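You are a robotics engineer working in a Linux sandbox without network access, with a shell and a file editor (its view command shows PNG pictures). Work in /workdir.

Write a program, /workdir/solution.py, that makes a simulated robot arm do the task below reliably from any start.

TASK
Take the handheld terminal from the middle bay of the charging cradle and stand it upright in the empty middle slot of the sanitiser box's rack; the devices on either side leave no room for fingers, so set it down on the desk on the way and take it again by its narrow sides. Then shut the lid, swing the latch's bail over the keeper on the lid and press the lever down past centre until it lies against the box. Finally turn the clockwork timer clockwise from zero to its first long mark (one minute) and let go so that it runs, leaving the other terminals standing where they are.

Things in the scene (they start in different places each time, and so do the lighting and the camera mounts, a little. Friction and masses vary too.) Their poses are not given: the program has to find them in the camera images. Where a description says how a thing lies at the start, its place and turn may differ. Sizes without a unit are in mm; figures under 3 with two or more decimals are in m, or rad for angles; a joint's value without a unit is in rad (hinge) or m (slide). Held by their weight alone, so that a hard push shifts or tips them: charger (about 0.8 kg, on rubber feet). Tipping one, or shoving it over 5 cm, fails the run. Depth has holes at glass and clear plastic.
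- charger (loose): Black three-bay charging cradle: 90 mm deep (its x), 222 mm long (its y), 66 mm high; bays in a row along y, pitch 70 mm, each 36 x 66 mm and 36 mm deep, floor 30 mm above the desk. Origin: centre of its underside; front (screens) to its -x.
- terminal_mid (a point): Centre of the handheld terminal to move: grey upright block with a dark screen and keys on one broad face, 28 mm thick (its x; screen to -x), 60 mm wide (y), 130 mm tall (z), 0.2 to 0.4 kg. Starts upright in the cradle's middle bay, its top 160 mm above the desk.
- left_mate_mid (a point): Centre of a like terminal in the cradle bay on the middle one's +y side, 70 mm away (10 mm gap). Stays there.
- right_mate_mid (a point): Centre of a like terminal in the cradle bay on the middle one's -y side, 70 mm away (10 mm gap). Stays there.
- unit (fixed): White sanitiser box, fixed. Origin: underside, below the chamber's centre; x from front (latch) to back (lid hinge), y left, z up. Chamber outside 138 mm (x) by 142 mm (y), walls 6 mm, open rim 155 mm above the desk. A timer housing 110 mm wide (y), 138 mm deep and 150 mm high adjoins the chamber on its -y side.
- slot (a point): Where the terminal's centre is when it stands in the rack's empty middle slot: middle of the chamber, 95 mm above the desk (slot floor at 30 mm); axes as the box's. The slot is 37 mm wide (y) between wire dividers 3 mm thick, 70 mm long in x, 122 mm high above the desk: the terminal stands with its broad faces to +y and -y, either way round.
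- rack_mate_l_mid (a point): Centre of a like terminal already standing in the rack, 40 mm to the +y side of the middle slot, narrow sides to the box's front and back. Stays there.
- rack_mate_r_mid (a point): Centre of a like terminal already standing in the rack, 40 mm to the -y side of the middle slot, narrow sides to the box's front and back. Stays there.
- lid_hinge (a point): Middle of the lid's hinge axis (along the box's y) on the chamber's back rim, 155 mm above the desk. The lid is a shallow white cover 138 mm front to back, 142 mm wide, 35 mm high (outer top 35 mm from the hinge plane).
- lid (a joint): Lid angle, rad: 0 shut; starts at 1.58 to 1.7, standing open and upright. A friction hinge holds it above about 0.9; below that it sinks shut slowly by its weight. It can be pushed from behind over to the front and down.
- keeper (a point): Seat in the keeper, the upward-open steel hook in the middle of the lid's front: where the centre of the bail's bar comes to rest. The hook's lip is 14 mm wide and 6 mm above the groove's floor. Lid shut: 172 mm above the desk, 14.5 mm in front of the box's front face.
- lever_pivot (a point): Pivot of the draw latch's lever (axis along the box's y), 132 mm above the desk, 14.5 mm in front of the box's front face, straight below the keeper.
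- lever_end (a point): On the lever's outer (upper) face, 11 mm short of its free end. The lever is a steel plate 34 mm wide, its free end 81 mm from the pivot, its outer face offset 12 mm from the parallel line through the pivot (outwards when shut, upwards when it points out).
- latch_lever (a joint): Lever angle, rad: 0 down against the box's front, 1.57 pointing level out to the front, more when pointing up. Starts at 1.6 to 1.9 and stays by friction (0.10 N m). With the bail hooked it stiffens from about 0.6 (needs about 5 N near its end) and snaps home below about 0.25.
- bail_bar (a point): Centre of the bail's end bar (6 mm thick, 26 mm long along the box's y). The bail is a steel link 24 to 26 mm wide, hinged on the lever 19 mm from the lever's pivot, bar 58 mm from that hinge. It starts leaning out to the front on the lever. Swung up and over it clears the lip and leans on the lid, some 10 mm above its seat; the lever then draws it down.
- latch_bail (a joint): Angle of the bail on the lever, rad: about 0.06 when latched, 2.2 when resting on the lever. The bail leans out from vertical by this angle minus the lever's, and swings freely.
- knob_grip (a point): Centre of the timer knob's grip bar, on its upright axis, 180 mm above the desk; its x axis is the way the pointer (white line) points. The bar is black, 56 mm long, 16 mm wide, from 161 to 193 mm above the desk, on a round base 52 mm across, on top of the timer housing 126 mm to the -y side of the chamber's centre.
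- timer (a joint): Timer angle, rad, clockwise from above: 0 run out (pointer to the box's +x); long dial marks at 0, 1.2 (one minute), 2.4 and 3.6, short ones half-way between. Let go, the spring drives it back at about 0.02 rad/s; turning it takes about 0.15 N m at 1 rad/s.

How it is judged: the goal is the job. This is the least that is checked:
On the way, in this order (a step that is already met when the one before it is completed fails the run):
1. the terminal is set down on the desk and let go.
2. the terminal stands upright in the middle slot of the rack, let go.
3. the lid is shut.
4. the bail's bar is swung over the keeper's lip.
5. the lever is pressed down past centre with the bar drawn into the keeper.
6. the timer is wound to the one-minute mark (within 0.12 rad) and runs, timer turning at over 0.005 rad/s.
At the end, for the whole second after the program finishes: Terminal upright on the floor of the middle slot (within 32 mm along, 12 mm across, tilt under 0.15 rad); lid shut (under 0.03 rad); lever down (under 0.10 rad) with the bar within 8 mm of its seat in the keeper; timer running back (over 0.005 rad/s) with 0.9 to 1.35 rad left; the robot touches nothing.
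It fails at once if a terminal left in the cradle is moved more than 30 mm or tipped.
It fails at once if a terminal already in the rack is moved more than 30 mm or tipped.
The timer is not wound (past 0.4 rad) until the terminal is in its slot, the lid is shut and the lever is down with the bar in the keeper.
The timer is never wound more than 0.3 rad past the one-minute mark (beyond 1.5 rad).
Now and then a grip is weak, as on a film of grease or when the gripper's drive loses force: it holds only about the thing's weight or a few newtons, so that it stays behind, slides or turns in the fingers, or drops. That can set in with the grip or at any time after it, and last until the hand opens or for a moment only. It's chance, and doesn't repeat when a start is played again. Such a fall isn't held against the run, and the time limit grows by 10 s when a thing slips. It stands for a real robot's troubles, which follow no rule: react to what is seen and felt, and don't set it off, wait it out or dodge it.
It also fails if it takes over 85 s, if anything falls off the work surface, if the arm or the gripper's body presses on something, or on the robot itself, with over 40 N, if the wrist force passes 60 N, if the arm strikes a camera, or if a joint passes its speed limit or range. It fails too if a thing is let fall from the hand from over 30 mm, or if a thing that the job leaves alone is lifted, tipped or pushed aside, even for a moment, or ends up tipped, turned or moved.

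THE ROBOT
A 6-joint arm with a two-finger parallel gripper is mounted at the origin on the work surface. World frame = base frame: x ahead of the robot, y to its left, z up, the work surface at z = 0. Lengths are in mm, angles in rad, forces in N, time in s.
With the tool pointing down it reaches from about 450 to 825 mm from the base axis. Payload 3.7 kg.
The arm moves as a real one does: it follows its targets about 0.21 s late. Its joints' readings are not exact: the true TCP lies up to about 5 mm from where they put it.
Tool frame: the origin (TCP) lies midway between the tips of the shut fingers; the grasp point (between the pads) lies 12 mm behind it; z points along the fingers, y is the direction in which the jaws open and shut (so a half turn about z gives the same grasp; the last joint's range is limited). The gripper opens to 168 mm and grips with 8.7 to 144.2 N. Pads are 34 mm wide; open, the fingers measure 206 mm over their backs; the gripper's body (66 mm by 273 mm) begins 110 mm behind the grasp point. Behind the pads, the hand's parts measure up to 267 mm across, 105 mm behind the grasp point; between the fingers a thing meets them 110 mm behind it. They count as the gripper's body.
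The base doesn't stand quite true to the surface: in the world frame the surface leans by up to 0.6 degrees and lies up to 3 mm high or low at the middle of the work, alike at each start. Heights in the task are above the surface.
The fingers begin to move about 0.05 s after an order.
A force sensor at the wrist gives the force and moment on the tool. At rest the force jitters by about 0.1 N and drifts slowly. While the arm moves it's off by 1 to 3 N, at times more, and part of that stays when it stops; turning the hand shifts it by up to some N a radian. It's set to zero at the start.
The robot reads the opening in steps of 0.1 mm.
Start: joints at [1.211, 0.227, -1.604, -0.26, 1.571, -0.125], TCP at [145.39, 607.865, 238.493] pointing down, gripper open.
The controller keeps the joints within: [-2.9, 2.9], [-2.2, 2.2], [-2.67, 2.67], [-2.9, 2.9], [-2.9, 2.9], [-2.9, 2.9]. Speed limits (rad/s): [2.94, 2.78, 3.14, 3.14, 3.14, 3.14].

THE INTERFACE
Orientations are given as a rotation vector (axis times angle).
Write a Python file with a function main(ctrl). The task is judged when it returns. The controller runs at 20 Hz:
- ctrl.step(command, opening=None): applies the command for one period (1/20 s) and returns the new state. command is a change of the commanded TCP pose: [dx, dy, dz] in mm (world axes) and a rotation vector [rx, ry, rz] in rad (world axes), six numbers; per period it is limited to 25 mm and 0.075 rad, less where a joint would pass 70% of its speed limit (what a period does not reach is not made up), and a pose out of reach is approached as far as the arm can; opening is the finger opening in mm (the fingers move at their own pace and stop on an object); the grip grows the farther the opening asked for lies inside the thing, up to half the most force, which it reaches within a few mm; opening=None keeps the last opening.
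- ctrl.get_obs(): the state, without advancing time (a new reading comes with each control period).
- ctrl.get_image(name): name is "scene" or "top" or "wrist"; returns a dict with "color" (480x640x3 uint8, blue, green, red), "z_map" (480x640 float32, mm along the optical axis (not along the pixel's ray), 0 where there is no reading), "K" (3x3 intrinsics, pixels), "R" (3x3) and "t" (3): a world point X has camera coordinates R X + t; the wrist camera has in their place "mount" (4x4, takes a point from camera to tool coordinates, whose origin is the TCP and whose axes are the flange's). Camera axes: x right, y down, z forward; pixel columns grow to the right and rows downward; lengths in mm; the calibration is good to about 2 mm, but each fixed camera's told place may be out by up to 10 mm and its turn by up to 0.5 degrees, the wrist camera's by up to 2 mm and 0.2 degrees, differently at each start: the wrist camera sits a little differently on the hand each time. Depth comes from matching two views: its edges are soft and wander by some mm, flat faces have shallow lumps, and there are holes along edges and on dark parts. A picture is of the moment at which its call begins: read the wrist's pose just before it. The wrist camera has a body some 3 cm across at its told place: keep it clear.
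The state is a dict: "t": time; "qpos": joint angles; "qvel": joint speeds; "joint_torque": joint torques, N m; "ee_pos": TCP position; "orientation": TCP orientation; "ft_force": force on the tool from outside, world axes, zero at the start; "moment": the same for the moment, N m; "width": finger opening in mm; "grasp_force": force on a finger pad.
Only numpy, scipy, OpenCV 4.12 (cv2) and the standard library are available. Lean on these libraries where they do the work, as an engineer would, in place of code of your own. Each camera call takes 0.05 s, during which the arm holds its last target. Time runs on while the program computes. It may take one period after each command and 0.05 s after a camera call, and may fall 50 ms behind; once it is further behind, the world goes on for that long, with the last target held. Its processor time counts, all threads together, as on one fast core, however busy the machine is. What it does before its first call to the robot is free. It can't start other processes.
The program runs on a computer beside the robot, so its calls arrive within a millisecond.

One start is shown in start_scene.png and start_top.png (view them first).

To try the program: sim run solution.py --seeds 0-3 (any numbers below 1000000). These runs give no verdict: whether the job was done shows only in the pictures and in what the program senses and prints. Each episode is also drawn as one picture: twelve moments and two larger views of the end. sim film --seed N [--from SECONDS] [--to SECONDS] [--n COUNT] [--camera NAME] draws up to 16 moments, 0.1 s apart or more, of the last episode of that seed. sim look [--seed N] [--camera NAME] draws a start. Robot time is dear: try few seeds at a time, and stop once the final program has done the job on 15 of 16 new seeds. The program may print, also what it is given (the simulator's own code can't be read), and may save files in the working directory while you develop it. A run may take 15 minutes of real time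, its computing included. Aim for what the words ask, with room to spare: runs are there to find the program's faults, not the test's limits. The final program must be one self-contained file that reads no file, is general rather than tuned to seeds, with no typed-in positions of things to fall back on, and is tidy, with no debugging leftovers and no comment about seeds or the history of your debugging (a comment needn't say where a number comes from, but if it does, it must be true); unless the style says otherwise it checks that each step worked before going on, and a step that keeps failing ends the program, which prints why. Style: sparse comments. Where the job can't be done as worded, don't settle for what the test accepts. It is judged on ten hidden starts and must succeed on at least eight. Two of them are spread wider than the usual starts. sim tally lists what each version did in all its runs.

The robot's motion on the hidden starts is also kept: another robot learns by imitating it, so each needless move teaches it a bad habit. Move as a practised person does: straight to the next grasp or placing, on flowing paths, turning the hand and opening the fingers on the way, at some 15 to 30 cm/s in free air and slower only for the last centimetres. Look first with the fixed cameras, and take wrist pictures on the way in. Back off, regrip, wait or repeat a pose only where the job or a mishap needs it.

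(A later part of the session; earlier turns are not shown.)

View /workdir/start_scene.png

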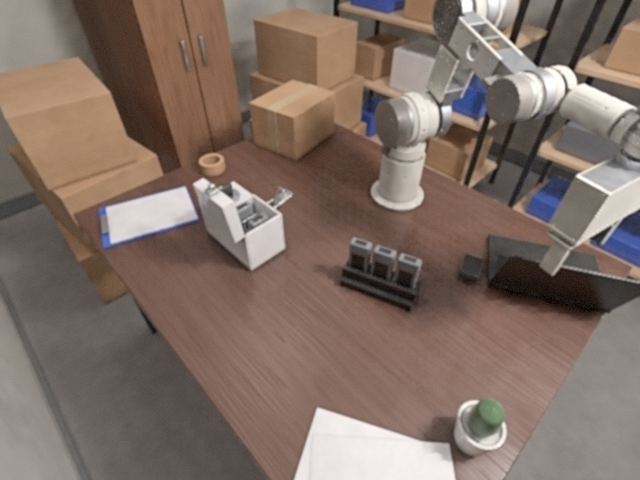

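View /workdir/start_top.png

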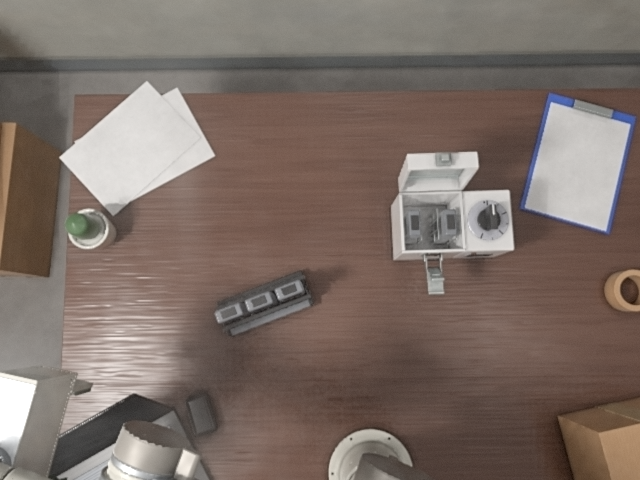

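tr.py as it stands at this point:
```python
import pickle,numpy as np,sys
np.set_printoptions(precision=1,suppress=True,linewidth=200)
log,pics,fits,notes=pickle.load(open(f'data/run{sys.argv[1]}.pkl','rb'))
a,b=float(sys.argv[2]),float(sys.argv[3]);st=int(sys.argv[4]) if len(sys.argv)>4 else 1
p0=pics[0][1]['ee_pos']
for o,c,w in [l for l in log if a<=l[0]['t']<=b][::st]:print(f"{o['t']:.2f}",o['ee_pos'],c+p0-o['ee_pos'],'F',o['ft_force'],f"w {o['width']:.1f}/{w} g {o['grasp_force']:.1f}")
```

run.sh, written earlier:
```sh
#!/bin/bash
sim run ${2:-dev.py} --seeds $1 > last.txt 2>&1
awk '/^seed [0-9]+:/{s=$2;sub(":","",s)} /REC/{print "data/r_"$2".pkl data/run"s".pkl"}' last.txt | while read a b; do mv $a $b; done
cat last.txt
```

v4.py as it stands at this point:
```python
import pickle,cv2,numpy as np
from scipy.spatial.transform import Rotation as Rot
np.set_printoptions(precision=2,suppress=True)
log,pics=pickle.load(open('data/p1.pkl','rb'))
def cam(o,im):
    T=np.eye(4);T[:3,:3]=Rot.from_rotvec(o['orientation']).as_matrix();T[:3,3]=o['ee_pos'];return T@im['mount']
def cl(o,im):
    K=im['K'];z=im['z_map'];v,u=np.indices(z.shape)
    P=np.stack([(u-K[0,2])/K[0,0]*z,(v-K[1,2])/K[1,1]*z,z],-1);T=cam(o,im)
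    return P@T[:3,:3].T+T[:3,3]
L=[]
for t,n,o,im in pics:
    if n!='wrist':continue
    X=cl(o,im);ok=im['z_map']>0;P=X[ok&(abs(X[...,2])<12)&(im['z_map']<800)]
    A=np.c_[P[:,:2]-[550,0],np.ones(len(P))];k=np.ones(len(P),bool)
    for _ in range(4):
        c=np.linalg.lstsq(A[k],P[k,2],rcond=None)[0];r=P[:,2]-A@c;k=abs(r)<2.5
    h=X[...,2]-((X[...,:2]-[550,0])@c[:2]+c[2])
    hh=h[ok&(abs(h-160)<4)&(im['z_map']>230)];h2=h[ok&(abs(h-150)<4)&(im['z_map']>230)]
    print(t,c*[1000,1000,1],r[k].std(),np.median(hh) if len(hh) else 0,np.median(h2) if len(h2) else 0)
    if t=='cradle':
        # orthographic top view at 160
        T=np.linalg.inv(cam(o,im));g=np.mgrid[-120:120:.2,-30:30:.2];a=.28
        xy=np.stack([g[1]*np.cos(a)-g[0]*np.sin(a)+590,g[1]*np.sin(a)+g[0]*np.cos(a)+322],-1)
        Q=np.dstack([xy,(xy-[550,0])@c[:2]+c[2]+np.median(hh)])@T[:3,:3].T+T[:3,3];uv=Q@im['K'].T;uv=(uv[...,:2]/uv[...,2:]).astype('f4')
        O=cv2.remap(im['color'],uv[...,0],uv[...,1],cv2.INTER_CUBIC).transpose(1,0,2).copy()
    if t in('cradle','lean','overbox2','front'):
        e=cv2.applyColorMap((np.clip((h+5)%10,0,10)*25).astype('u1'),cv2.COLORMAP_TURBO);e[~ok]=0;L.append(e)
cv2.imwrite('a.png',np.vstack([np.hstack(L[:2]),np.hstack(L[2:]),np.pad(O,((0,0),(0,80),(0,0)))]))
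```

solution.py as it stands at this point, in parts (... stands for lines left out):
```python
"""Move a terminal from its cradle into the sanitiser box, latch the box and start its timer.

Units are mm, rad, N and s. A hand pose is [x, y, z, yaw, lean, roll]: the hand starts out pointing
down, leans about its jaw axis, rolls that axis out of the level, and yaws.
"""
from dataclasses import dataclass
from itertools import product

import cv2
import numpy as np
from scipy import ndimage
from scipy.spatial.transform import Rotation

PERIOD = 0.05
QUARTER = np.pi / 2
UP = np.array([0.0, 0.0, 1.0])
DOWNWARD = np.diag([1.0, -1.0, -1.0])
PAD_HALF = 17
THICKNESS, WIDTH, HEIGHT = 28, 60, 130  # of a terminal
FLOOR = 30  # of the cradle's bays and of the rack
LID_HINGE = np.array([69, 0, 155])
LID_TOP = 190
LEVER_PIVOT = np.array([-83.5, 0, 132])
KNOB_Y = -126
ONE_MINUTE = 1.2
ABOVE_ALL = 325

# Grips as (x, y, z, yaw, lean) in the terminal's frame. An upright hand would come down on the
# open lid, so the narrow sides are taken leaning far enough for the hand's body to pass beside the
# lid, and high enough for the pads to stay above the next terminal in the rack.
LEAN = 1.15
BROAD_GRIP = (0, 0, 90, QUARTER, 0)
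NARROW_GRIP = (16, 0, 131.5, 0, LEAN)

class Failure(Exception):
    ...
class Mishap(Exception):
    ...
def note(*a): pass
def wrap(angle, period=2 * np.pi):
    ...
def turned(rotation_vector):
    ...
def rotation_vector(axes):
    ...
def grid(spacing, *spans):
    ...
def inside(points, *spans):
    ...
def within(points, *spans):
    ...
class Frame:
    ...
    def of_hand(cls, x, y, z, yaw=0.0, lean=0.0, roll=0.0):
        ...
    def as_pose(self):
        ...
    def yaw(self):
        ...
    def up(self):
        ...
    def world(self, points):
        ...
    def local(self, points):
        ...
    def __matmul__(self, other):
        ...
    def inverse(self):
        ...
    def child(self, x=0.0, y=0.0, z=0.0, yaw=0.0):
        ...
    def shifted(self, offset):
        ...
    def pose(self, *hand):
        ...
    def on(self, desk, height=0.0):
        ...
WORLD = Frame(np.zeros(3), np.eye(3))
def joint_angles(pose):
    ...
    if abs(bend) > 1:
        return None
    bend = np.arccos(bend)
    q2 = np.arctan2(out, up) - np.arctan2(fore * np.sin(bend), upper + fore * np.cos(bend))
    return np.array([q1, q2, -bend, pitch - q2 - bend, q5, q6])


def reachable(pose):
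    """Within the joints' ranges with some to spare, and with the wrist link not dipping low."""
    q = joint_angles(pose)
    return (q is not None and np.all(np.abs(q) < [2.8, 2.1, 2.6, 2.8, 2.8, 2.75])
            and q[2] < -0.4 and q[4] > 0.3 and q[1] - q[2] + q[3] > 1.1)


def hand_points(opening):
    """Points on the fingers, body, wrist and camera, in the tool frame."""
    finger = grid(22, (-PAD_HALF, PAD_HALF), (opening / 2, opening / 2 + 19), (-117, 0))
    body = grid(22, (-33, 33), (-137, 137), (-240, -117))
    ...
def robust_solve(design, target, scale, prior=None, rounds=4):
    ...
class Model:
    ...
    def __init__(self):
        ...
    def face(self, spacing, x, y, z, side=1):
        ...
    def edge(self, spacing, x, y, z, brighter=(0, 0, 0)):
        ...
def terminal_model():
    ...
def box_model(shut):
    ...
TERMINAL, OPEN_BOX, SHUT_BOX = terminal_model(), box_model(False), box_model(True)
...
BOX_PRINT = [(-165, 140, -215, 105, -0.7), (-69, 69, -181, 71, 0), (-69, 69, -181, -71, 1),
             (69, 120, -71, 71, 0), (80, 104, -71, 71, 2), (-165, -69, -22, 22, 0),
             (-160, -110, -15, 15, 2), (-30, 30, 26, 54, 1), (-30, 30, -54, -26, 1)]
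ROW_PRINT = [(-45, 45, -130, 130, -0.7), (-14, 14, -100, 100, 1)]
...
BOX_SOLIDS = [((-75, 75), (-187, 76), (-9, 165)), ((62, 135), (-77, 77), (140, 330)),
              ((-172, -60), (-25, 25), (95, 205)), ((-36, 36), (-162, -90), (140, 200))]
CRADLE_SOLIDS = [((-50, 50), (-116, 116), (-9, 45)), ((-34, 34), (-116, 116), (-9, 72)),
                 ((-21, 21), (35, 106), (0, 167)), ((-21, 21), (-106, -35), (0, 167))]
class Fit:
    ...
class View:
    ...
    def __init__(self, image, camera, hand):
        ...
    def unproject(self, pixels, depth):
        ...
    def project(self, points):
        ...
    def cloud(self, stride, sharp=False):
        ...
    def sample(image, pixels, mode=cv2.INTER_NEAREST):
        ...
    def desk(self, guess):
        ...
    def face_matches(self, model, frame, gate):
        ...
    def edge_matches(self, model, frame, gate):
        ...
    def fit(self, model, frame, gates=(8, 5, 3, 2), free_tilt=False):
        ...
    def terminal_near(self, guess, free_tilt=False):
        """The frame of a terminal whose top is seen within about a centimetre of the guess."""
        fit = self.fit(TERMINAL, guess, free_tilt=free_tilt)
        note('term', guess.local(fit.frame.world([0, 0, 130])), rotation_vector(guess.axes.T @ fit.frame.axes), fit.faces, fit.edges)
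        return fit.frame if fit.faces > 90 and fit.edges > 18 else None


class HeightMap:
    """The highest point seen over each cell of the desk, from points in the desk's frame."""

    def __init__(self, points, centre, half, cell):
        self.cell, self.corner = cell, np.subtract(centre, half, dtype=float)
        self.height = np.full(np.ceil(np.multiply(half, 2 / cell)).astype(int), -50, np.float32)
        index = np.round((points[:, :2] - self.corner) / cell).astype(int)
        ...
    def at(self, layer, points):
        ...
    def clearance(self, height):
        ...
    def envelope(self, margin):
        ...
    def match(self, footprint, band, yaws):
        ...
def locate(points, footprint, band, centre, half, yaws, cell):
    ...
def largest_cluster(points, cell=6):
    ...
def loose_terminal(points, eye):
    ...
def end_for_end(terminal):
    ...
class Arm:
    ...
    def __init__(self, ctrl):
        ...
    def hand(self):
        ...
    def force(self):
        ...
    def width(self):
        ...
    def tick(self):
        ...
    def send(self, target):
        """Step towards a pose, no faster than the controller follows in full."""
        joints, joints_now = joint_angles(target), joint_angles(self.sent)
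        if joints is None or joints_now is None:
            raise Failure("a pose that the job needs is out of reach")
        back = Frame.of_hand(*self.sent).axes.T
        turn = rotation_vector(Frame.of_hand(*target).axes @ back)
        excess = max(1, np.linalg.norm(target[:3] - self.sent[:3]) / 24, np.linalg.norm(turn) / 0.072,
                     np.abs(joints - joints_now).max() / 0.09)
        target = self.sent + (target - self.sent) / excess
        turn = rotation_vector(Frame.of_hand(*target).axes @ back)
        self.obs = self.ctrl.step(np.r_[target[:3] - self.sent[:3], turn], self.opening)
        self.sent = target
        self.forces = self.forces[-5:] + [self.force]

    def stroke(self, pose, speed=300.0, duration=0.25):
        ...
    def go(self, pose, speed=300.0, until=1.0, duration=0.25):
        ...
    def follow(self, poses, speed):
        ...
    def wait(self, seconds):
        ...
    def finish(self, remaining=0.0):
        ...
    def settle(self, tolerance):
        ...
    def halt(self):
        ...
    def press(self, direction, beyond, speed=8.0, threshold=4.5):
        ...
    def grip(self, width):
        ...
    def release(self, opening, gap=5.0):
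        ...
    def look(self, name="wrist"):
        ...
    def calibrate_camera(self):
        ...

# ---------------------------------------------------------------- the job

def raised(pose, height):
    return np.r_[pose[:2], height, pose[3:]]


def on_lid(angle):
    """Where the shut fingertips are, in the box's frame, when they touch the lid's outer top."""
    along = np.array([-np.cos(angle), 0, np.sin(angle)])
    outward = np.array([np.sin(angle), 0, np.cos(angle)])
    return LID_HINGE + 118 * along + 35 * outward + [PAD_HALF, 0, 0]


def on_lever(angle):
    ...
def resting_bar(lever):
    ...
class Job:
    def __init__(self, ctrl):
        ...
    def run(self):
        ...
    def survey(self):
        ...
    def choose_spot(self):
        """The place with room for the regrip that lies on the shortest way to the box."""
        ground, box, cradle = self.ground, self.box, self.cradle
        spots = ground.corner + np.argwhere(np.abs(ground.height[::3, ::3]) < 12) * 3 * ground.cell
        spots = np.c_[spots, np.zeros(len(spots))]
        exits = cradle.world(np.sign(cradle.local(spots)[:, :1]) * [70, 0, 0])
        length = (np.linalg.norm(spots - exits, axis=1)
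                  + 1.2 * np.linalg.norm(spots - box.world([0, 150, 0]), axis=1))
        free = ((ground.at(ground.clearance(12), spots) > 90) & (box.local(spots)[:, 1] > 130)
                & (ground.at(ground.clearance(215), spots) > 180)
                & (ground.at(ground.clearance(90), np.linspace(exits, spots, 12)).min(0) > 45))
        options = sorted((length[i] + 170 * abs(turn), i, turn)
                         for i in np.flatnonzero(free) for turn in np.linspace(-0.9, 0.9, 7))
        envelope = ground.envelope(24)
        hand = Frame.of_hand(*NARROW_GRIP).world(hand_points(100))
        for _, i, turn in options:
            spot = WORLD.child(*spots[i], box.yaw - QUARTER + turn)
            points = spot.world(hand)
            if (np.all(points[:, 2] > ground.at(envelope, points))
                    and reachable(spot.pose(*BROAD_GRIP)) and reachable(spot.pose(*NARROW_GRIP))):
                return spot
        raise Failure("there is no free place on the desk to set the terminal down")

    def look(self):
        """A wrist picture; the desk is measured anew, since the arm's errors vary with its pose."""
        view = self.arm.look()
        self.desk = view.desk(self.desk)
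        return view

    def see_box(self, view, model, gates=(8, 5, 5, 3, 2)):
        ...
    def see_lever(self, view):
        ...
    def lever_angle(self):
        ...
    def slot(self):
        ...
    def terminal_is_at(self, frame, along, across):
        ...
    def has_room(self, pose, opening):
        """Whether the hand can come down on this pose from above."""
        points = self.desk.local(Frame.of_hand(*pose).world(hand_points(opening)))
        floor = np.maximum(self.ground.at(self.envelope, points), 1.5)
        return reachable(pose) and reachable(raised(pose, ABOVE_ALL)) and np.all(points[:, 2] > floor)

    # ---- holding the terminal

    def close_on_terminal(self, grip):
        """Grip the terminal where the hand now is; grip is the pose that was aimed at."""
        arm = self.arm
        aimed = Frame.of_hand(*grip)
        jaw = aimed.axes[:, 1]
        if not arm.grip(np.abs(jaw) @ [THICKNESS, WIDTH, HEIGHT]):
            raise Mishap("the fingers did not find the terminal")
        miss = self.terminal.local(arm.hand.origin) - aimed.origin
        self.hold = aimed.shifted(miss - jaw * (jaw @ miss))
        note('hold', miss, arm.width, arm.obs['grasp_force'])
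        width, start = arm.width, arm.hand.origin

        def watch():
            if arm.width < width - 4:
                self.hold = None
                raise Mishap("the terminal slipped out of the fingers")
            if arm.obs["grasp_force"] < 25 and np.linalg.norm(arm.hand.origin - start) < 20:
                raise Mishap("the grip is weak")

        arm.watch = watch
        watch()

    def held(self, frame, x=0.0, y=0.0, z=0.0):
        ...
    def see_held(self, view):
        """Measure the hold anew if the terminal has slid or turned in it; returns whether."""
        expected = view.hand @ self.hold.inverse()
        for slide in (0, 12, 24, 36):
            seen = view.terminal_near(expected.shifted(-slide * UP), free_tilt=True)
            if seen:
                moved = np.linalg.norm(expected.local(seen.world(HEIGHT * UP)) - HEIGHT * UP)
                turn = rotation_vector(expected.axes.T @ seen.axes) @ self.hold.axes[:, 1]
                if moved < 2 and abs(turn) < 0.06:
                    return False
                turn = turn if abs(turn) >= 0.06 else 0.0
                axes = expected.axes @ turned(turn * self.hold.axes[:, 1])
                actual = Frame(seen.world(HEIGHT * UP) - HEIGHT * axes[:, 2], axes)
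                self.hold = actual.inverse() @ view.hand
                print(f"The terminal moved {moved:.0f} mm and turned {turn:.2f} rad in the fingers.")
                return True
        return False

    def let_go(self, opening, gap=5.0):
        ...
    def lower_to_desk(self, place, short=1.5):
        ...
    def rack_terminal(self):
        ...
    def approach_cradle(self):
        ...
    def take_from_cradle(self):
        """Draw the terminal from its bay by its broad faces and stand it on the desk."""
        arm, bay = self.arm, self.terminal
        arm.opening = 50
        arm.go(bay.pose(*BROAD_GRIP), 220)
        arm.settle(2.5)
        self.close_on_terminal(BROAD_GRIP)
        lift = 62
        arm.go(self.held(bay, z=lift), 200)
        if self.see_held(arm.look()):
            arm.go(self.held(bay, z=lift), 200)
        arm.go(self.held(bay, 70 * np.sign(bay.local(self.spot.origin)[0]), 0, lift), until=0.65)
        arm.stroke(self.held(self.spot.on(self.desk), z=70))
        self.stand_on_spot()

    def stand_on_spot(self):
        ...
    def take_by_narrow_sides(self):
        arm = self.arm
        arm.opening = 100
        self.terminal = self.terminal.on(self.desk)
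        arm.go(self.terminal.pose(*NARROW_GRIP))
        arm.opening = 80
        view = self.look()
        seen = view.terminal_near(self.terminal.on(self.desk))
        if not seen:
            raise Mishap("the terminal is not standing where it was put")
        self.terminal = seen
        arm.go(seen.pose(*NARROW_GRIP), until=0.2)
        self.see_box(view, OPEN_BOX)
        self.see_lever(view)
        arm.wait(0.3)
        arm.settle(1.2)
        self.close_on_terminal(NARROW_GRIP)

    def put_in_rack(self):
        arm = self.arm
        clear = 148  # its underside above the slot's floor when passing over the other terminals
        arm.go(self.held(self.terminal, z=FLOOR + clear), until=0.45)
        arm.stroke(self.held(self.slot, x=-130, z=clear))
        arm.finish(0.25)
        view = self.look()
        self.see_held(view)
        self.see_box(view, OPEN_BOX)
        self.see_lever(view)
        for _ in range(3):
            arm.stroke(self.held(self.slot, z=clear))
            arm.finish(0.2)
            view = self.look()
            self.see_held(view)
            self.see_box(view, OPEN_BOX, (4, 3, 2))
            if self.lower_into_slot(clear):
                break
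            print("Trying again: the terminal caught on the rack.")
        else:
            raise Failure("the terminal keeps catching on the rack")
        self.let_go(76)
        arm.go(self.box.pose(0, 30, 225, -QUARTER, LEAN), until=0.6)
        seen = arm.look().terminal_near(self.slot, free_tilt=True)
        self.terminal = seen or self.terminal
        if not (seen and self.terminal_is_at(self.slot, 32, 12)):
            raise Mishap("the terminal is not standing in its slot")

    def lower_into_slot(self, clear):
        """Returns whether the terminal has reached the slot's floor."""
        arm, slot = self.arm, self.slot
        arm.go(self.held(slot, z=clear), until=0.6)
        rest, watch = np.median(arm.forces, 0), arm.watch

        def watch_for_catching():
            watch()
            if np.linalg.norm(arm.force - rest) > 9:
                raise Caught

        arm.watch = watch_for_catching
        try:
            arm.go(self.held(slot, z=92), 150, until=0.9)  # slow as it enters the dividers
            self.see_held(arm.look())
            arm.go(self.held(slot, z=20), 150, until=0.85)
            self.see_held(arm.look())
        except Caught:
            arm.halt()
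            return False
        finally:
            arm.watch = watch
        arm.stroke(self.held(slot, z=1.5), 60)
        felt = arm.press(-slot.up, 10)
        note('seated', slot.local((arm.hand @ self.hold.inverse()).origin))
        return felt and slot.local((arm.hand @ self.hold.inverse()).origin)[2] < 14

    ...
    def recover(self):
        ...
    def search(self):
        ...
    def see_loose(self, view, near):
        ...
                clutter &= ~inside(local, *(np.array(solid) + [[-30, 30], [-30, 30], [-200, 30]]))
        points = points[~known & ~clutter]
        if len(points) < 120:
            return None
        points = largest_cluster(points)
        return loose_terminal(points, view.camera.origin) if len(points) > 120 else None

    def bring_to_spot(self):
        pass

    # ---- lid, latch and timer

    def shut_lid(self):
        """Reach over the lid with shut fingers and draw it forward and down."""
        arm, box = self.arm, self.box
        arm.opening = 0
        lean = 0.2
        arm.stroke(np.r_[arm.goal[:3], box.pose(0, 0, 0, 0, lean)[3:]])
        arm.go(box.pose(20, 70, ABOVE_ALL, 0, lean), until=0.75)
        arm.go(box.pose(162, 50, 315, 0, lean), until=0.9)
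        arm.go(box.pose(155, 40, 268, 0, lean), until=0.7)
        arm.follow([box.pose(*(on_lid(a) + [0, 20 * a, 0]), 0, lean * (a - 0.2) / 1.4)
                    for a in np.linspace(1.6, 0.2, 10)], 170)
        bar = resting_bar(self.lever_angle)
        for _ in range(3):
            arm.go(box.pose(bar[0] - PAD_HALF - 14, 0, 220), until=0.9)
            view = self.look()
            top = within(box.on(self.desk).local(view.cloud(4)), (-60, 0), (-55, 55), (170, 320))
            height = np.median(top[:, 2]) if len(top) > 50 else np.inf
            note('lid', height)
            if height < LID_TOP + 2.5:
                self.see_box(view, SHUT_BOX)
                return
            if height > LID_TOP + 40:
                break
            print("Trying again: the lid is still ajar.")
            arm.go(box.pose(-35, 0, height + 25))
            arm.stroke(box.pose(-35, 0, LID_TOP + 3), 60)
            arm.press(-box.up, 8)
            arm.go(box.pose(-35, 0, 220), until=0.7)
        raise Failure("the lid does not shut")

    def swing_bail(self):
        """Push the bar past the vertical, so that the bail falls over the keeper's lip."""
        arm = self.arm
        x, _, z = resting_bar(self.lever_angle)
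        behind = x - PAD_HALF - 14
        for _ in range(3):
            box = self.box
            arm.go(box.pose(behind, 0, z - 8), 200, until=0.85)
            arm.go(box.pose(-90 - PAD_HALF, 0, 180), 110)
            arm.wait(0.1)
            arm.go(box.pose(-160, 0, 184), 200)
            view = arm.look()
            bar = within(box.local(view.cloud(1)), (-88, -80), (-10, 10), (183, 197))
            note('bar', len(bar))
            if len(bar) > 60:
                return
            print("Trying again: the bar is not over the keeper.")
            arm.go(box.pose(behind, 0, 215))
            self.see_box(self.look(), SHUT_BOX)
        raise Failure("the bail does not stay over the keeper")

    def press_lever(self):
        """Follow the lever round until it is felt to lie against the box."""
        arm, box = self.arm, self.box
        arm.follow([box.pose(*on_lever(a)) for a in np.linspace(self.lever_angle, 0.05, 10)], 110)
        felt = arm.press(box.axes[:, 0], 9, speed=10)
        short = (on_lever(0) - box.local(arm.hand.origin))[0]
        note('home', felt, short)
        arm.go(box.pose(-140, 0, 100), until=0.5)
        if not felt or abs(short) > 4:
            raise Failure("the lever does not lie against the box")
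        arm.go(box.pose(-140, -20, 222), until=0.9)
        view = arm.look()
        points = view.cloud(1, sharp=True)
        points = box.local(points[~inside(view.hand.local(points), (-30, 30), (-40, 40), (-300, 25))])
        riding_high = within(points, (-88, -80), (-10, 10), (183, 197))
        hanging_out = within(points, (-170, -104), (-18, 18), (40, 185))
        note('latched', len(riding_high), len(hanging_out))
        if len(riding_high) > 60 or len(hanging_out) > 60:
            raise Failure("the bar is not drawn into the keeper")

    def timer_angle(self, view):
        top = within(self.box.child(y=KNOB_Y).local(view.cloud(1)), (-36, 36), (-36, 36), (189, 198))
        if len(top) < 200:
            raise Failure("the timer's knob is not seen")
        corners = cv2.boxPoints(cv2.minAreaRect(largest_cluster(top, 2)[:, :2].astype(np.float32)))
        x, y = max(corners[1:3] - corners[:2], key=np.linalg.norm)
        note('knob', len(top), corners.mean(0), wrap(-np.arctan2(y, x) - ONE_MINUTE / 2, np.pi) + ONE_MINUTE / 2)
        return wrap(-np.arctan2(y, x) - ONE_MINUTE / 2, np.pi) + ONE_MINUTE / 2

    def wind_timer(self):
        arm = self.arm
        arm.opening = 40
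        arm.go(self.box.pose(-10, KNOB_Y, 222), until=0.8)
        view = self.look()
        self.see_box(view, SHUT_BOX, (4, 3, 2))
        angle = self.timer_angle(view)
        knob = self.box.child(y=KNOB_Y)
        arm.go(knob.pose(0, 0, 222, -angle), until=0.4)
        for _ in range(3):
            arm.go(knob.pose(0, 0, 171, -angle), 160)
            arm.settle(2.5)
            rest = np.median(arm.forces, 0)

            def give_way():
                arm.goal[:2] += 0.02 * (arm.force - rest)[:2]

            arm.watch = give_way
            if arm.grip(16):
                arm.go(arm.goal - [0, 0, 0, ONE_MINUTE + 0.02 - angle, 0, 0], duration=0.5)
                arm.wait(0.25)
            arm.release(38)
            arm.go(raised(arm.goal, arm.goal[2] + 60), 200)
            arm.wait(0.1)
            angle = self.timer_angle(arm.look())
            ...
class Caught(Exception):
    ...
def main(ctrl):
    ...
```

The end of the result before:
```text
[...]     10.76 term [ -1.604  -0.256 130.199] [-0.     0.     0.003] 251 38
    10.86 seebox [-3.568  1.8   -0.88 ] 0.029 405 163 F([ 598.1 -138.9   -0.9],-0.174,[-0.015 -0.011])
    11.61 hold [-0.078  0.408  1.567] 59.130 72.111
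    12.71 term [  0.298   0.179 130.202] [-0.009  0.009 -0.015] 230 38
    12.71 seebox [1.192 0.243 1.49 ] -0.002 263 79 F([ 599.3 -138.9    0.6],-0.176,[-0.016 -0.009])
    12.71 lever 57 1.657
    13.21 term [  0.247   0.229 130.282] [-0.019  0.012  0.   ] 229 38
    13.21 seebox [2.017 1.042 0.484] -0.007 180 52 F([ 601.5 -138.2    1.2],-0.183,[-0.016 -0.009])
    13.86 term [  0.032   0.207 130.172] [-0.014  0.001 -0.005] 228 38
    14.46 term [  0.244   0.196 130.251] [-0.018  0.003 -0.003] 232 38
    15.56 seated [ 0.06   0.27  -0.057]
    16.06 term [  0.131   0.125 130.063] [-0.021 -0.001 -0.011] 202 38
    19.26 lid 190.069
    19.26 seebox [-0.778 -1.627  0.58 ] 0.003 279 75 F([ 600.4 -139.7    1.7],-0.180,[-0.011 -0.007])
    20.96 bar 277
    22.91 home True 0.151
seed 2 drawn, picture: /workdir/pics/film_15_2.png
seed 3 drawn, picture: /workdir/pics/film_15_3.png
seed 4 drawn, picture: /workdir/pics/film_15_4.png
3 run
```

```bash
cd /workdir; python3 tr.py 2 22.0 23; ls data; python3 - <<'E'
import pickle,numpy as np,os
np.set_printoptions(precision=2,suppress=True,linewidth=200)
if os.path.exists('data/run3.pkl'):print('have')
E
sim film --seed 3 --from 8 --to 13.8 --n 12
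```

```text
22.00 [ 443.8 -138.1   76.7] [16.9 -3.1 -5.3] F [-0.5 -0.6  1.7] w 0.4/0 g 0.8
22.05 [ 447.9 -138.8   74. ] [12.8 -2.5 -2.7] F [-0.2 -0.9  1.8] w 0.4/0 g 0.6
22.10 [ 451.2 -139.2   71.8] [ 9.4 -2.1 -0.4] F [ 0.  -0.8  0.8] w 0.4/0 g 0.4
22.15 [ 453.6 -139.5   70.2] [ 7.  -1.8  1.2] F [-0.4 -0.4  0.6] w 0.4/0 g 0.3
22.20 [ 455.5 -139.8   69.6] [ 5.7 -1.6  1.7] F [-0.9 -0.2 -1.1] w 0.4/0 g 0.4
22.25 [ 456.9 -140.1   69.9] [ 4.7 -1.4  1.5] F [-1.3 -0.5 -1.3] w 0.4/0 g 0.4
22.30 [ 458.4 -140.5   70.8] [ 3.8 -1.1  0.6] F [-1.1  0.  -0.8] w 0.4/0 g 0.4
22.35 [ 459.7 -140.9   71.7] [ 3.  -0.7 -0.4] F [-1.   0.1 -0.6] w 0.4/0 g 0.4
22.40 [ 460.8 -141.2   72.4] [ 2.4 -0.5 -1.1] F [-1.2 -0.3 -0. ] w 0.4/0 g 0.5
22.45 [ 461.6 -141.4   72.7] [ 2.1 -0.4 -1.3] F [-1.6 -0.2 -0.8] w 0.4/0 g 0.5
22.50 [ 462.2 -141.5   72.7] [ 1.9 -0.3 -1.3] F [-1.7 -0.3 -1.2] w 0.4/0 g 0.6
22.55 [ 462.7 -141.6   72.6] [ 1.9 -0.4 -1.2] F [-1.5 -0.5 -0.9] w 0.4/0 g 0.6
22.60 [ 463.3 -141.7   72.5] [ 1.8 -0.4 -1. ] F [-1.6 -0.9 -0.7] w 0.4/0 g 0.6
22.65 [ 463.8 -141.8   72.3] [ 1.8 -0.3 -0.9] F [-1.9 -0.4 -1.1] w 0.4/0 g 0.7
22.70 [ 464.3 -141.9   72.2] [ 1.8 -0.3 -0.8] F [-2.1 -0.3 -1.5] w 0.4/0 g 0.8
22.75 [ 464.6 -142.    72.1] [ 2.  -0.3 -0.7] F [-14.8   4.9  12.5] w 0.4/0 g 7.5
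22.80 [ 464.8 -142.1   72. ] [-1.4  0.3  1.4] F [-34.   12.8  33.9] w 0.4/0 g 17.5
22.85 [ 464.8 -142.1   71.9] [-0.  0.  0.] F [-35.7  13.4  38.2] w 0.4/0 g 18.4
p1.pkl
run0.pkl
run1.pkl
run2.pkl
start0.pkl
start1.pkl
start2.pkl
start3.pkl
start4.pkl
start5.pkl
start6.pkl
start7.pkl
picture: /workdir/pics/part_1_3.png
```

View /workdir/pics/part_1_3.png

```bash
cd /workdir; cat > v9.py <<'E'
import numpy as np,solution as S
np.set_printoptions(precision=2,suppress=True,linewidth=200)
sp=S.WORLD.child(489,22,0,-.935)
a,b=sp.pose(*S.BROAD_GRIP),sp.pose(*S.NARROW_GRIP)
for s in np.linspace(0,1,11):print(S.joint_angles(a+(b-a)*s))
print(S.joint_angles(S.WORLD.child(570,-164,30,.025-np.pi/2).pose(*S.NARROW_GRIP)))
E
python3 v9.py
```

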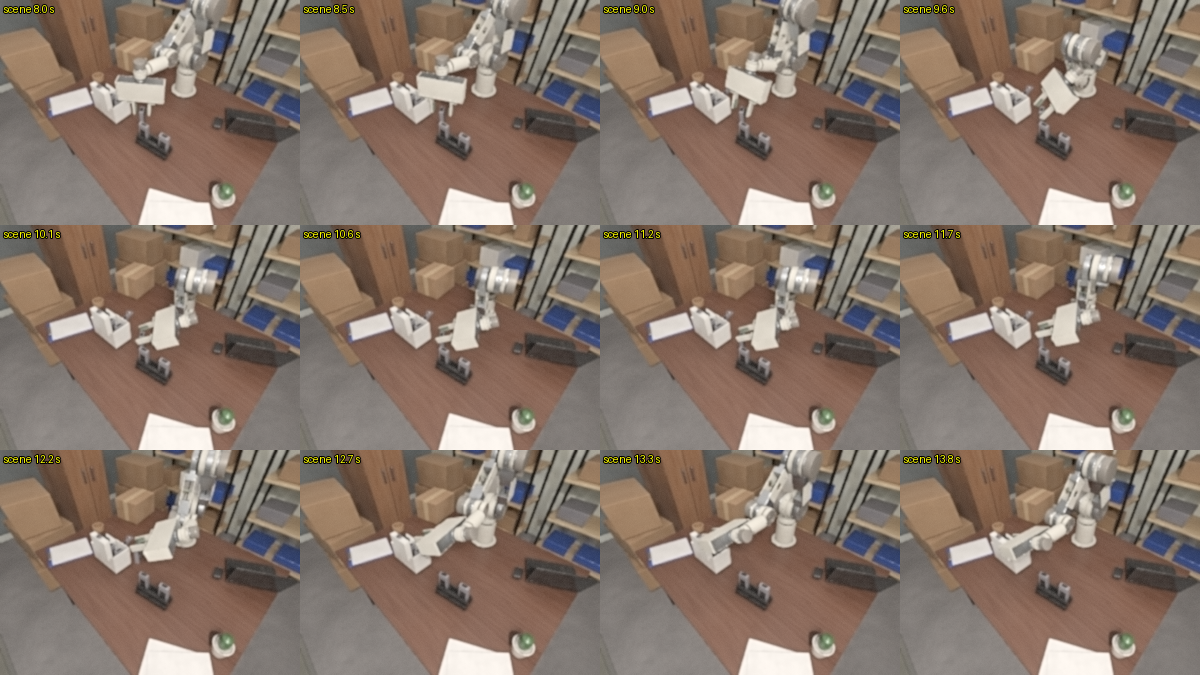

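```text
[-0.12  0.1  -2.3  -0.82  1.57 -0.75]
[-0.16  0.07 -2.42 -1.01  1.64 -0.64]
[-0.19  0.1  -2.54 -1.27  1.68 -0.5 ]
[-0.2   0.21 -2.65 -1.61  1.69 -0.35]
[-0.18  0.44 -2.71 -2.04  1.65 -0.17]
[-0.11  0.73 -2.72 -2.45  1.55  0.03]
[-0.01  0.95 -2.67 -2.72  1.38  0.23]
[ 0.12  1.08 -2.59 -2.81  1.16  0.43]
[ 0.25  1.13 -2.5  -2.77  0.91  0.63]
[ 0.36  1.13 -2.44 -2.61  0.67  0.84]
[ 0.44  1.05 -2.41 -2.31  0.46  1.11]
[ 0.05  0.58 -2.07 -1.02  0.42  1.63]
```

```bash
cd /workdir; python3 - <<'E'
s=open('solution.py').read()
def rep(a,b):
    global s
    assert s.count(a)==1,a
    s=s.replace(a,b)
rep('''def reachable(pose):
    """Within the joints' ranges with some to spare, and with the wrist link not dipping low."""
    q = joint_angles(pose)
    return (q is not None and np.all(np.abs(q) < [2.8, 2.1, 2.6, 2.8, 2.8, 2.75])
            and q[2] < -0.4 and q[4] > 0.3 and q[1] - q[2] + q[3] > 1.1)
''','''def reachable(*poses):
    """Whether the way through the poses spares the joints' limits and keeps the wrist link high."""
    between = (p for a, b in zip(poses, poses[1:]) for p in np.linspace(a, b, 6)[1:-1])
    return all(q is not None and np.all(np.abs(q) < [2.8, 2.1, 2.58, 2.7, 2.8, 2.75])
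               and q[2] < -0.4 and q[4] > 0.3 and q[1] - q[2] + q[3] > 0.9
               for q in map(joint_angles, chain(poses, between)))


def within_reach(pose):
    """The pose, shifted towards or away from the base where the elbow's range requires it."""
    pose = pose.copy()
    for _ in range(20):
        q = joint_angles(pose)
        if q is not None and -2.65 < q[2] < -0.25:
            return pose
        pose[:2] *= 0.997 if q is None or q[2] > -1 else 1.003
    raise Failure("a pose that the job needs is out of reach")
''')
rep("from itertools import product","from itertools import chain, product")
rep('''        joints, joints_now = joint_angles(target), joint_angles(self.sent)
        if joints is None or joints_now is None:
            raise Failure("a pose that the job needs is out of reach")
''','''        target = within_reach(target)
''')
rep("np.abs(joints - joints_now).max()","np.abs(joint_angles(target) - joint_angles(self.sent)).max()")
rep('''            if (np.all(points[:, 2] > ground.at(envelope, points))
                    and reachable(spot.pose(*BROAD_GRIP)) and reachable(spot.pose(*NARROW_GRIP))):
                return spot
''','''            if (np.all(points[:, 2] > ground.at(envelope, points))
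                    and reachable(spot.pose(*BROAD_GRIP), *self.way_to_rack(spot))):
                return spot
''')
rep('''    def look(self):
''','''    def way_to_rack(self, place):
        hold = Frame.of_hand(*NARROW_GRIP)
        stops = place, place.child(z=FLOOR + CLEAR), self.slot.child(x=-130, z=CLEAR)
        return [(stop @ hold).as_pose() for stop in stops]

    def look(self):
''')
rep("170 * abs(turn)","150 * abs(turn) + 80 * turn")
rep("ABOVE_ALL = 325\n","ABOVE_ALL = 325\nCLEAR = 148  # a terminal this far above the slot's floor passes over the others in the rack\n")
rep("        clear = 148  # its underside above the slot's floor when passing over the other terminals\n","")
s=s.replace("z=clear","z=CLEAR").replace("FLOOR + clear","FLOOR + CLEAR").replace("lower_into_slot(clear)","lower_into_slot()").replace("lower_into_slot(self, clear)","lower_into_slot(self)")
rep("arm.go(self.held(slot, z=92), 150, until=0.9)","arm.go(self.held(slot, z=93), 150)")
rep("abs(turn) < 0.06","abs(turn) < 0.05");rep("abs(turn) >= 0.06","abs(turn) >= 0.05")
rep('''        """Follow the lever round until it is felt to lie against the box."""''','''        """Follow the lever round past centre to the box's front, where it has snapped home."""''')
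rep('''0.05, 10)], 110)
        felt = arm.press(box.axes[:, 0], 9, speed=10)
        short = (on_lever(0) - box.local(arm.hand.origin))[0]
        note('home', felt, short)
''','''0.07, 10)], 110)
        arm.settle(3)
        short = (on_lever(0) - box.local(arm.hand.origin))[0]
        note('home', short)
''')
rep("if not felt or abs(short) > 4:","if short > 10:")
rep('''            arm.stroke(box.pose(-35, 0, LID_TOP + 3), 60)
            arm.press(-box.up, 8)
''','''            arm.go(box.pose(-35, 0, LID_TOP + 2), 50)
            arm.settle(1.5)
''')
rep("return reachable(pose) and reachable(raised(pose, ABOVE_ALL)) and np.all(points[:, 2] > floor)","return np.all(points[:, 2] > floor) and reachable(pose, raised(pose, ABOVE_ALL))")
rep('''    def close_on_terminal(self, grip):
        """Grip the terminal where the hand now is; grip is the pose that was aimed at."""
        arm = self.arm
        aimed = Frame.of_hand(*grip)
        jaw = aimed.axes[:, 1]
        if not arm.grip(np.abs(jaw) @ [THICKNESS, WIDTH, HEIGHT]):
''','''    def close_on_terminal(self, aimed):
        """Grip the terminal where the hand now is, near the grip that was aimed at."""
        arm = self.arm
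        jaw = aimed.axes[:, 1]
        if not arm.grip(grip_width(aimed)):
''')
s=s.replace("close_on_terminal(BROAD_GRIP)","close_on_terminal(Frame.of_hand(*BROAD_GRIP))").replace("close_on_terminal(NARROW_GRIP)","close_on_terminal(Frame.of_hand(*NARROW_GRIP))")
rep('''def on_lid(angle):''','''def grip_width(grip):
    return np.abs(grip.axes[:, 1]) @ [THICKNESS, WIDTH, HEIGHT]


def grips(heights, leans, rolls=(0.0,)):
    """Grips from all four sides, the fingertips just past the terminal's long axis."""
    return [Frame.of_hand(0, 0, height, side * QUARTER, lean, roll).child(z=2)
            for lean, height, roll, side in product(leans, heights, rolls, range(4))]


def on_lid(angle):''')
rep('''    def bring_to_spot(self):
        pass
''','''    def bring_to_spot(self):
        """Get a terminal that has fallen or strayed upright, with room to take its narrow sides."""
        arm = self.arm
        for _ in range(4):
            if self.terminal_is_at(self.terminal.on(self.desk), 9, 9):
                if np.linalg.norm(arm.hand.origin - self.terminal.world(HEIGHT * UP)) < 90:
                    if self.terminal_is_at(self.spot.on(self.desk), 15, 15):
                        if self.terminal.axes[:, 0] @ self.spot.axes[:, 0] > 0.95:
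                            return
                for place in (self.terminal, self.terminal.child(yaw=np.pi)):
                    way = self.way_to_rack(place)
                    if (self.box.local(place.origin)[1] > 130 and self.has_room(way[0], 100)
                            and reachable(*way) and abs(way[0][3] - way[-1][3]) < 1.2):
                        self.terminal = self.spot = place
                        self.come_down_on(way[0] + [0, 0, 20, 0, 0, 0], 100)
                        return
            else:
                self.find_top_end()
            plan = self.plan_standing(self.terminal) or self.plan_shifting()
            if not plan:
                raise Failure("the terminal lies where the hand cannot take it")
            self.move_terminal(*plan)
        raise Failure("the terminal could not be stood up again")

    def find_top_end(self):
        """Look at one end of a fallen terminal: only its top has a dark window."""
        arm = self.arm
        for end in sorted((self.terminal, end_for_end(self.terminal)),
                          key=lambda frame: -frame.up @ (arm.hand.axes[:, 0] + 3 * UP)):
            outward = end.up * [1, 1, 0] / max(np.hypot(*end.up[:2]), 0.1)
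            eye = end.world(HEIGHT * UP) + 220 * outward * np.hypot(*end.up[:2])
            pose = np.r_[eye[:2] - 100 * arm.hand.axes[:2, 0], ABOVE_ALL, arm.goal[3:]]
            if not reachable(pose):
                continue
            arm.go(pose)
            arm.wait(0.2)
            view = self.look()
            seen = self.see_loose(view, end.world(HEIGHT / 2 * UP))
            if seen and abs(seen.up @ end.up) > 0.95:
                end = seen if seen.up @ end.up > 0 else end_for_end(seen)
            contrast = view.window_contrast(end)
            note('contrast', contrast, end.world([0, 0, 65]), end.up)
            self.terminal = end if contrast > 0.15 else end_for_end(end)
            return
        raise Failure("the ends of the fallen terminal cannot be seen")

    def feasible(self, terminal, grips, places):
        """The first (grip, place) with which the terminal can be picked up and put down."""
        for grip in grips:
            opening = grip_width(grip) + 24
            pick = terminal @ grip
            if pick.up[2] > -0.35 or abs(pick.axes[2, 1]) > 0.6:
                continue
            pick = pick.as_pose()
            if self.has_room(pick, opening):
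                for place in places:
                    put = (place @ grip).as_pose()
                    if (self.has_room(put, opening)
                            and reachable(raised(pick, ABOVE_ALL), raised(put, ABOVE_ALL))):
                        return grip, place
        return None

    def plan_standing(self, terminal):
        spot = self.spot.on(self.desk)
        options = grips((100, 115), (0, 0.6, 0.9, LEAN))
        return (self.feasible(terminal, options, [spot, spot.child(yaw=np.pi)])
                or self.feasible(terminal, options, [spot.child(yaw=s * QUARTER) for s in (1, -1)]))

    def plan_shifting(self):
        """Lay a terminal that cannot be stood up from where it is on the free spot first."""
        side = np.argmax(np.abs(self.terminal.axes[2, :2]))
        normal = np.eye(3)[side] * np.sign(self.terminal.axes[2, side])
        lying = Frame(np.array([-HEIGHT / 2, 0, (THICKNESS, WIDTH)[side] / 2]),
                      np.array([UP, np.cross(normal, UP), normal]))
        places = [self.spot.on(self.desk).child(yaw=k * np.pi / 4) @ lying for k in range(8)]
        places = [place for place in places if self.plan_standing(place)]
        options = (grips((65, 40, 90, 25, 105), (QUARTER, -QUARTER))
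                   + grips((65,), (0,), (QUARTER, -QUARTER)))
        return self.feasible(self.terminal, options, places)

    def come_down_on(self, pose, opening):
        arm = self.arm
        if np.abs(pose - arm.goal)[[0, 1, 3, 4, 5]] @ [0.01, 0.01, 1, 1, 1] > 0.3:
            arm.go(raised(arm.goal, ABOVE_ALL), until=0.8)
            arm.opening = opening
            arm.go(raised(pose, ABOVE_ALL), until=0.85)
        arm.opening = opening
        arm.go(pose)

    def move_terminal(self, grip, place):
        arm = self.arm
        note('plan', grip, grip.axes[:, 1], place)
        opening = min(grip_width(grip) + 24, 166)
        self.come_down_on((self.terminal @ grip).as_pose() + [0, 0, 45, 0, 0, 0], opening)
        arm.go((self.terminal @ grip).as_pose(), 100)
        arm.settle(2)
        self.close_on_terminal(grip)
        arm.go(raised(arm.goal, ABOVE_ALL - 30), until=0.7)
        arm.go(raised(self.held(place), ABOVE_ALL - 30), until=0.8)
        arm.go(self.held(place) + [0, 0, 45, 0, 0, 0])
        self.see_held(arm.look())
        self.lower_to_desk(place, short=6)
        self.let_go(min(opening + 16, 166), gap=20)
        arm.wait(0.1)
''')
rep('''        for _ in range(4):
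            if self.terminal_is_at(self.terminal.on''','''        for _ in range(4):
            if self.terminal_is_at(self.terminal.on''')
rep('''        return fit.frame if fit.faces > 90 and fit.edges > 18 else None
''','''        return fit.frame if fit.faces > 90 and fit.edges > 18 else None

    def window_contrast(self, terminal):
        """How much darker the middle of the terminal's top is than its ends, from 0 to 1."""
        def brightness(x, y):
            pixels = self.project(terminal.world(grid(2, x, y, HEIGHT)))[0]
            return np.median(self.sample(self.grey, pixels, cv2.INTER_LINEAR))
        ends = min(brightness((-4, 4), (20, 25)), brightness((-4, 4), (-25, -20)))
        return 1 - brightness((-4, 4), (-11, 11)) / max(ends, 1)
''')
open('solution.py','w').write(s)
E
echo '{"d50c84":[2,0.6],"68dd67":[1,1.4]}' > cfg.json; ./run.sh 2-4 | grep -v ' term '
```

```text
seed 2: ran (37.25 s, 0.1 s of it while the program computed)
  peaks (forces smoothed over 0.04 s; joint_speed as a share of its limit): {'wrist_N': 18.65, 'joint_speed': 0.6}
  printed:
    0.00 survey F([ 581.3 -160.3    0. ],-0.159,[0. 0.]) F([612. 342.   0.],0.050,[0. 0.]) F([546.  34.   0.],-1.730,[0. 0.])
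    4.55 hold [0.257 0.274 0.828] 27.740 72.043
    8.40 down [-0.216  0.582 -0.271]
    10.95 seebox [ 0.156 -0.439  0.13 ] -0.017 448 179 F([ 573.7 -160.4    0.1],-0.176,[-0.017 -0.009])
    10.95 lever 76 1.637
    11.60 hold [-0.36   0.3    1.322] 59.130 72.104
    12.35 >>> The terminal moved 34 mm and turned 0.00 rad in the fingers.
    12.35 seebox [ 1.535 -0.31   1.837] -0.000 322 151 F([ 575.1 -161.     2. ],-0.176,[-0.018 -0.006])
    12.35 lever 52 1.620
    12.65 >>> Trying again: the terminal slipped out of the fingers.
    15.90 face 54.432 21.104 235
    15.90 found [555.61   20.087  67.508] [-0.017 -0.048  0.999] [0.124 0.991 0.049]
    19.15 seebox [-0.492  0.325 -1.558] 0.001 450 167 F([ 574.7 -160.6    0.4],-0.175,[-0.018 -0.007])
    19.15 lever 68 1.640
    20.20 hold [-0.219  0.156  0.677] 59.276 72.101
    20.85 seebox [0.225 0.009 0.603] -0.000 326 142 F([ 575.  -160.7    1. ],-0.175,[-0.018 -0.006])
    20.85 lever 56 1.620
    21.35 seebox [2.713 0.911 0.236] -0.005 174 53 F([ 577.8 -160.2    1.3],-0.180,[-0.018 -0.006])
    23.80 seated [ 0.083  0.283 -0.46 ]
    27.50 lid 189.611
    27.50 seebox [-2.407 -1.314  0.494] 0.005 280 62 F([ 575.2 -161.1    1.8],-0.174,[-0.011 -0.004])
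    29.20 bar 179
    30.85 home 6.857
    31.65 latched 0 0
    32.30 seebox [ 3.17  -0.836  0.057] -0.005 367 110 F([ 578.1 -162.5    1.8],-0.179,[-0.012 -0.003])
    32.30 knob 1884 [ 0.145 -0.957] 0.029
    35.90 knob 1459 [-0.079 -2.391] 1.199
    35.90 >>> Done.
    REC d50c84 35.9
seed 3: ran (29.44 s, 0.19 s of it while the program computed)
  peaks (forces smoothed over 0.04 s; joint_speed as a share of its limit): {'wrist_N': 21.42, 'joint_speed': 0.58}
  printed:
    0.00 survey F([ 568.6 -172.5    0. ],0.036,[0. 0.]) F([578. 208.   0.],0.150,[0. 0.]) F([438. 232.   0.],-1.535,[0. 0.])
    4.55 hold [0.932 0.388 2.258] 27.740 72.107
    8.25 down [-0.421  0.841 -0.1  ]
    10.80 seebox [-6.247  0.954 -0.364] -0.012 225 115 F([ 566.6 -166.    -0.4],0.024,[-0.016 -0.012])
    10.80 lever 19 1.773
    11.35 hold [-0.517  0.238  1.448] 59.130 72.100
    13.00 seebox [3.722 0.599 0.823] -0.002 287 83 F([ 570.3 -165.3    0.5],0.022,[-0.018 -0.009])
    13.50 seebox [ 1.972 -0.195  0.341] 0.001 172 47 F([ 572.3 -165.5    0.9],0.023,[-0.018 -0.009])
    16.00 seated [ 0.643  0.028 -0.369]
    19.70 lid 189.480
    19.70 seebox [-2.144 -0.664  0.89 ] -0.000 286 76 F([ 570.1 -166.2    1.7],0.023,[-0.011 -0.007])
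    21.30 bar 355
    22.85 home 7.024
    23.65 latched 0 0
    24.30 seebox [ 0.848 -0.367  0.128] -0.010 365 102 F([ 571.  -166.5    1.9],0.013,[-0.011 -0.005])
    24.30 knob 2005 [ 0.654 -1.398] -0.017
    28.00 knob 1518 [ 0.336 -2.611] 1.204
    28.00 >>> Done.
    REC a0ea1e 28.0
seed 4: ran (35.77 s, 0.42 s of it while the program computed)
  peaks (forces smoothed over 0.04 s; joint_speed as a share of its limit): {'wrist_N': 22.14, 'joint_speed': 0.58}
  printed:
    0.00 survey F([ 597.6 -137.3    0. ],-0.203,[0. 0.]) F([536. 228.   0.],0.500,[0. 0.]) F([762. 160.   0.],-1.174,[0. 0.])
    4.72 hold [0.914 0.182 1.897] 27.740 72.102
    4.92 WEAK 38.57385456562042
    6.52 >>> Trying again: the terminal slipped out of the fingers.
    8.77 face 52.503 23.798 267
    8.77 found [624.294 241.221  69.905] [0.087 0.03  0.996] [ 0.962  0.257 -0.092]
    8.77 plan F([ 0.  0. 98.],0.000,[0. 0.]) [ 0. -1.  0.] F([765.6 155.9   5. ],-1.174,[-0.01  -0.009])
    11.32 hold [0.412 0.141 1.536] 59.860 72.032
    14.02 >>> The terminal moved 2 mm and turned 0.11 rad in the fingers.
    15.47 down [-0.07   0.553  1.001]
    17.32 seebox [-3.439  2.152 -1.865] 0.030 300 56 F([ 598.3 -138.6   -1.9],-0.173,[-0.014 -0.012])
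    18.12 hold [-0.052  0.076  0.519] 59.276 72.094
    19.42 seebox [1.223 0.224 1.844] -0.004 282 76 F([ 599.5 -138.6   -0. ],-0.177,[-0.016 -0.008])
    19.42 lever 56 1.679
    19.92 seebox [2.903 1.148 1.355] -0.014 162 49 F([ 602.6 -138.     1.4],-0.190,[-0.016 -0.008])
    22.32 seated [-0.016  0.152 -0.193]
    26.02 lid 190.149
    26.02 seebox [-1.94  -2.282  0.381] 0.011 276 76 F([ 600.2 -139.8    1.7],-0.179,[-0.01  -0.007])
    27.67 bar 262
    29.27 home 6.962
    30.07 latched 0 0
    30.72 seebox [0.794 0.25  0.145] -0.005 368 99 F([ 601.1 -139.7    1.9],-0.184,[-0.011 -0.006])
    30.72 knob 2088 [ 1.515 -1.197] 0.011
    34.42 knob 1565 [ 0.638 -1.821] 1.208
    34.42 >>> Done.
    REC 68dd67 34.4167
seed 2 drawn, picture: /workdir/pics/film_18_2.png
seed 3 drawn, picture: /workdir/pics/film_18_3.png
seed 4 drawn, picture: /workdir/pics/film_18_4.png
3 run
```

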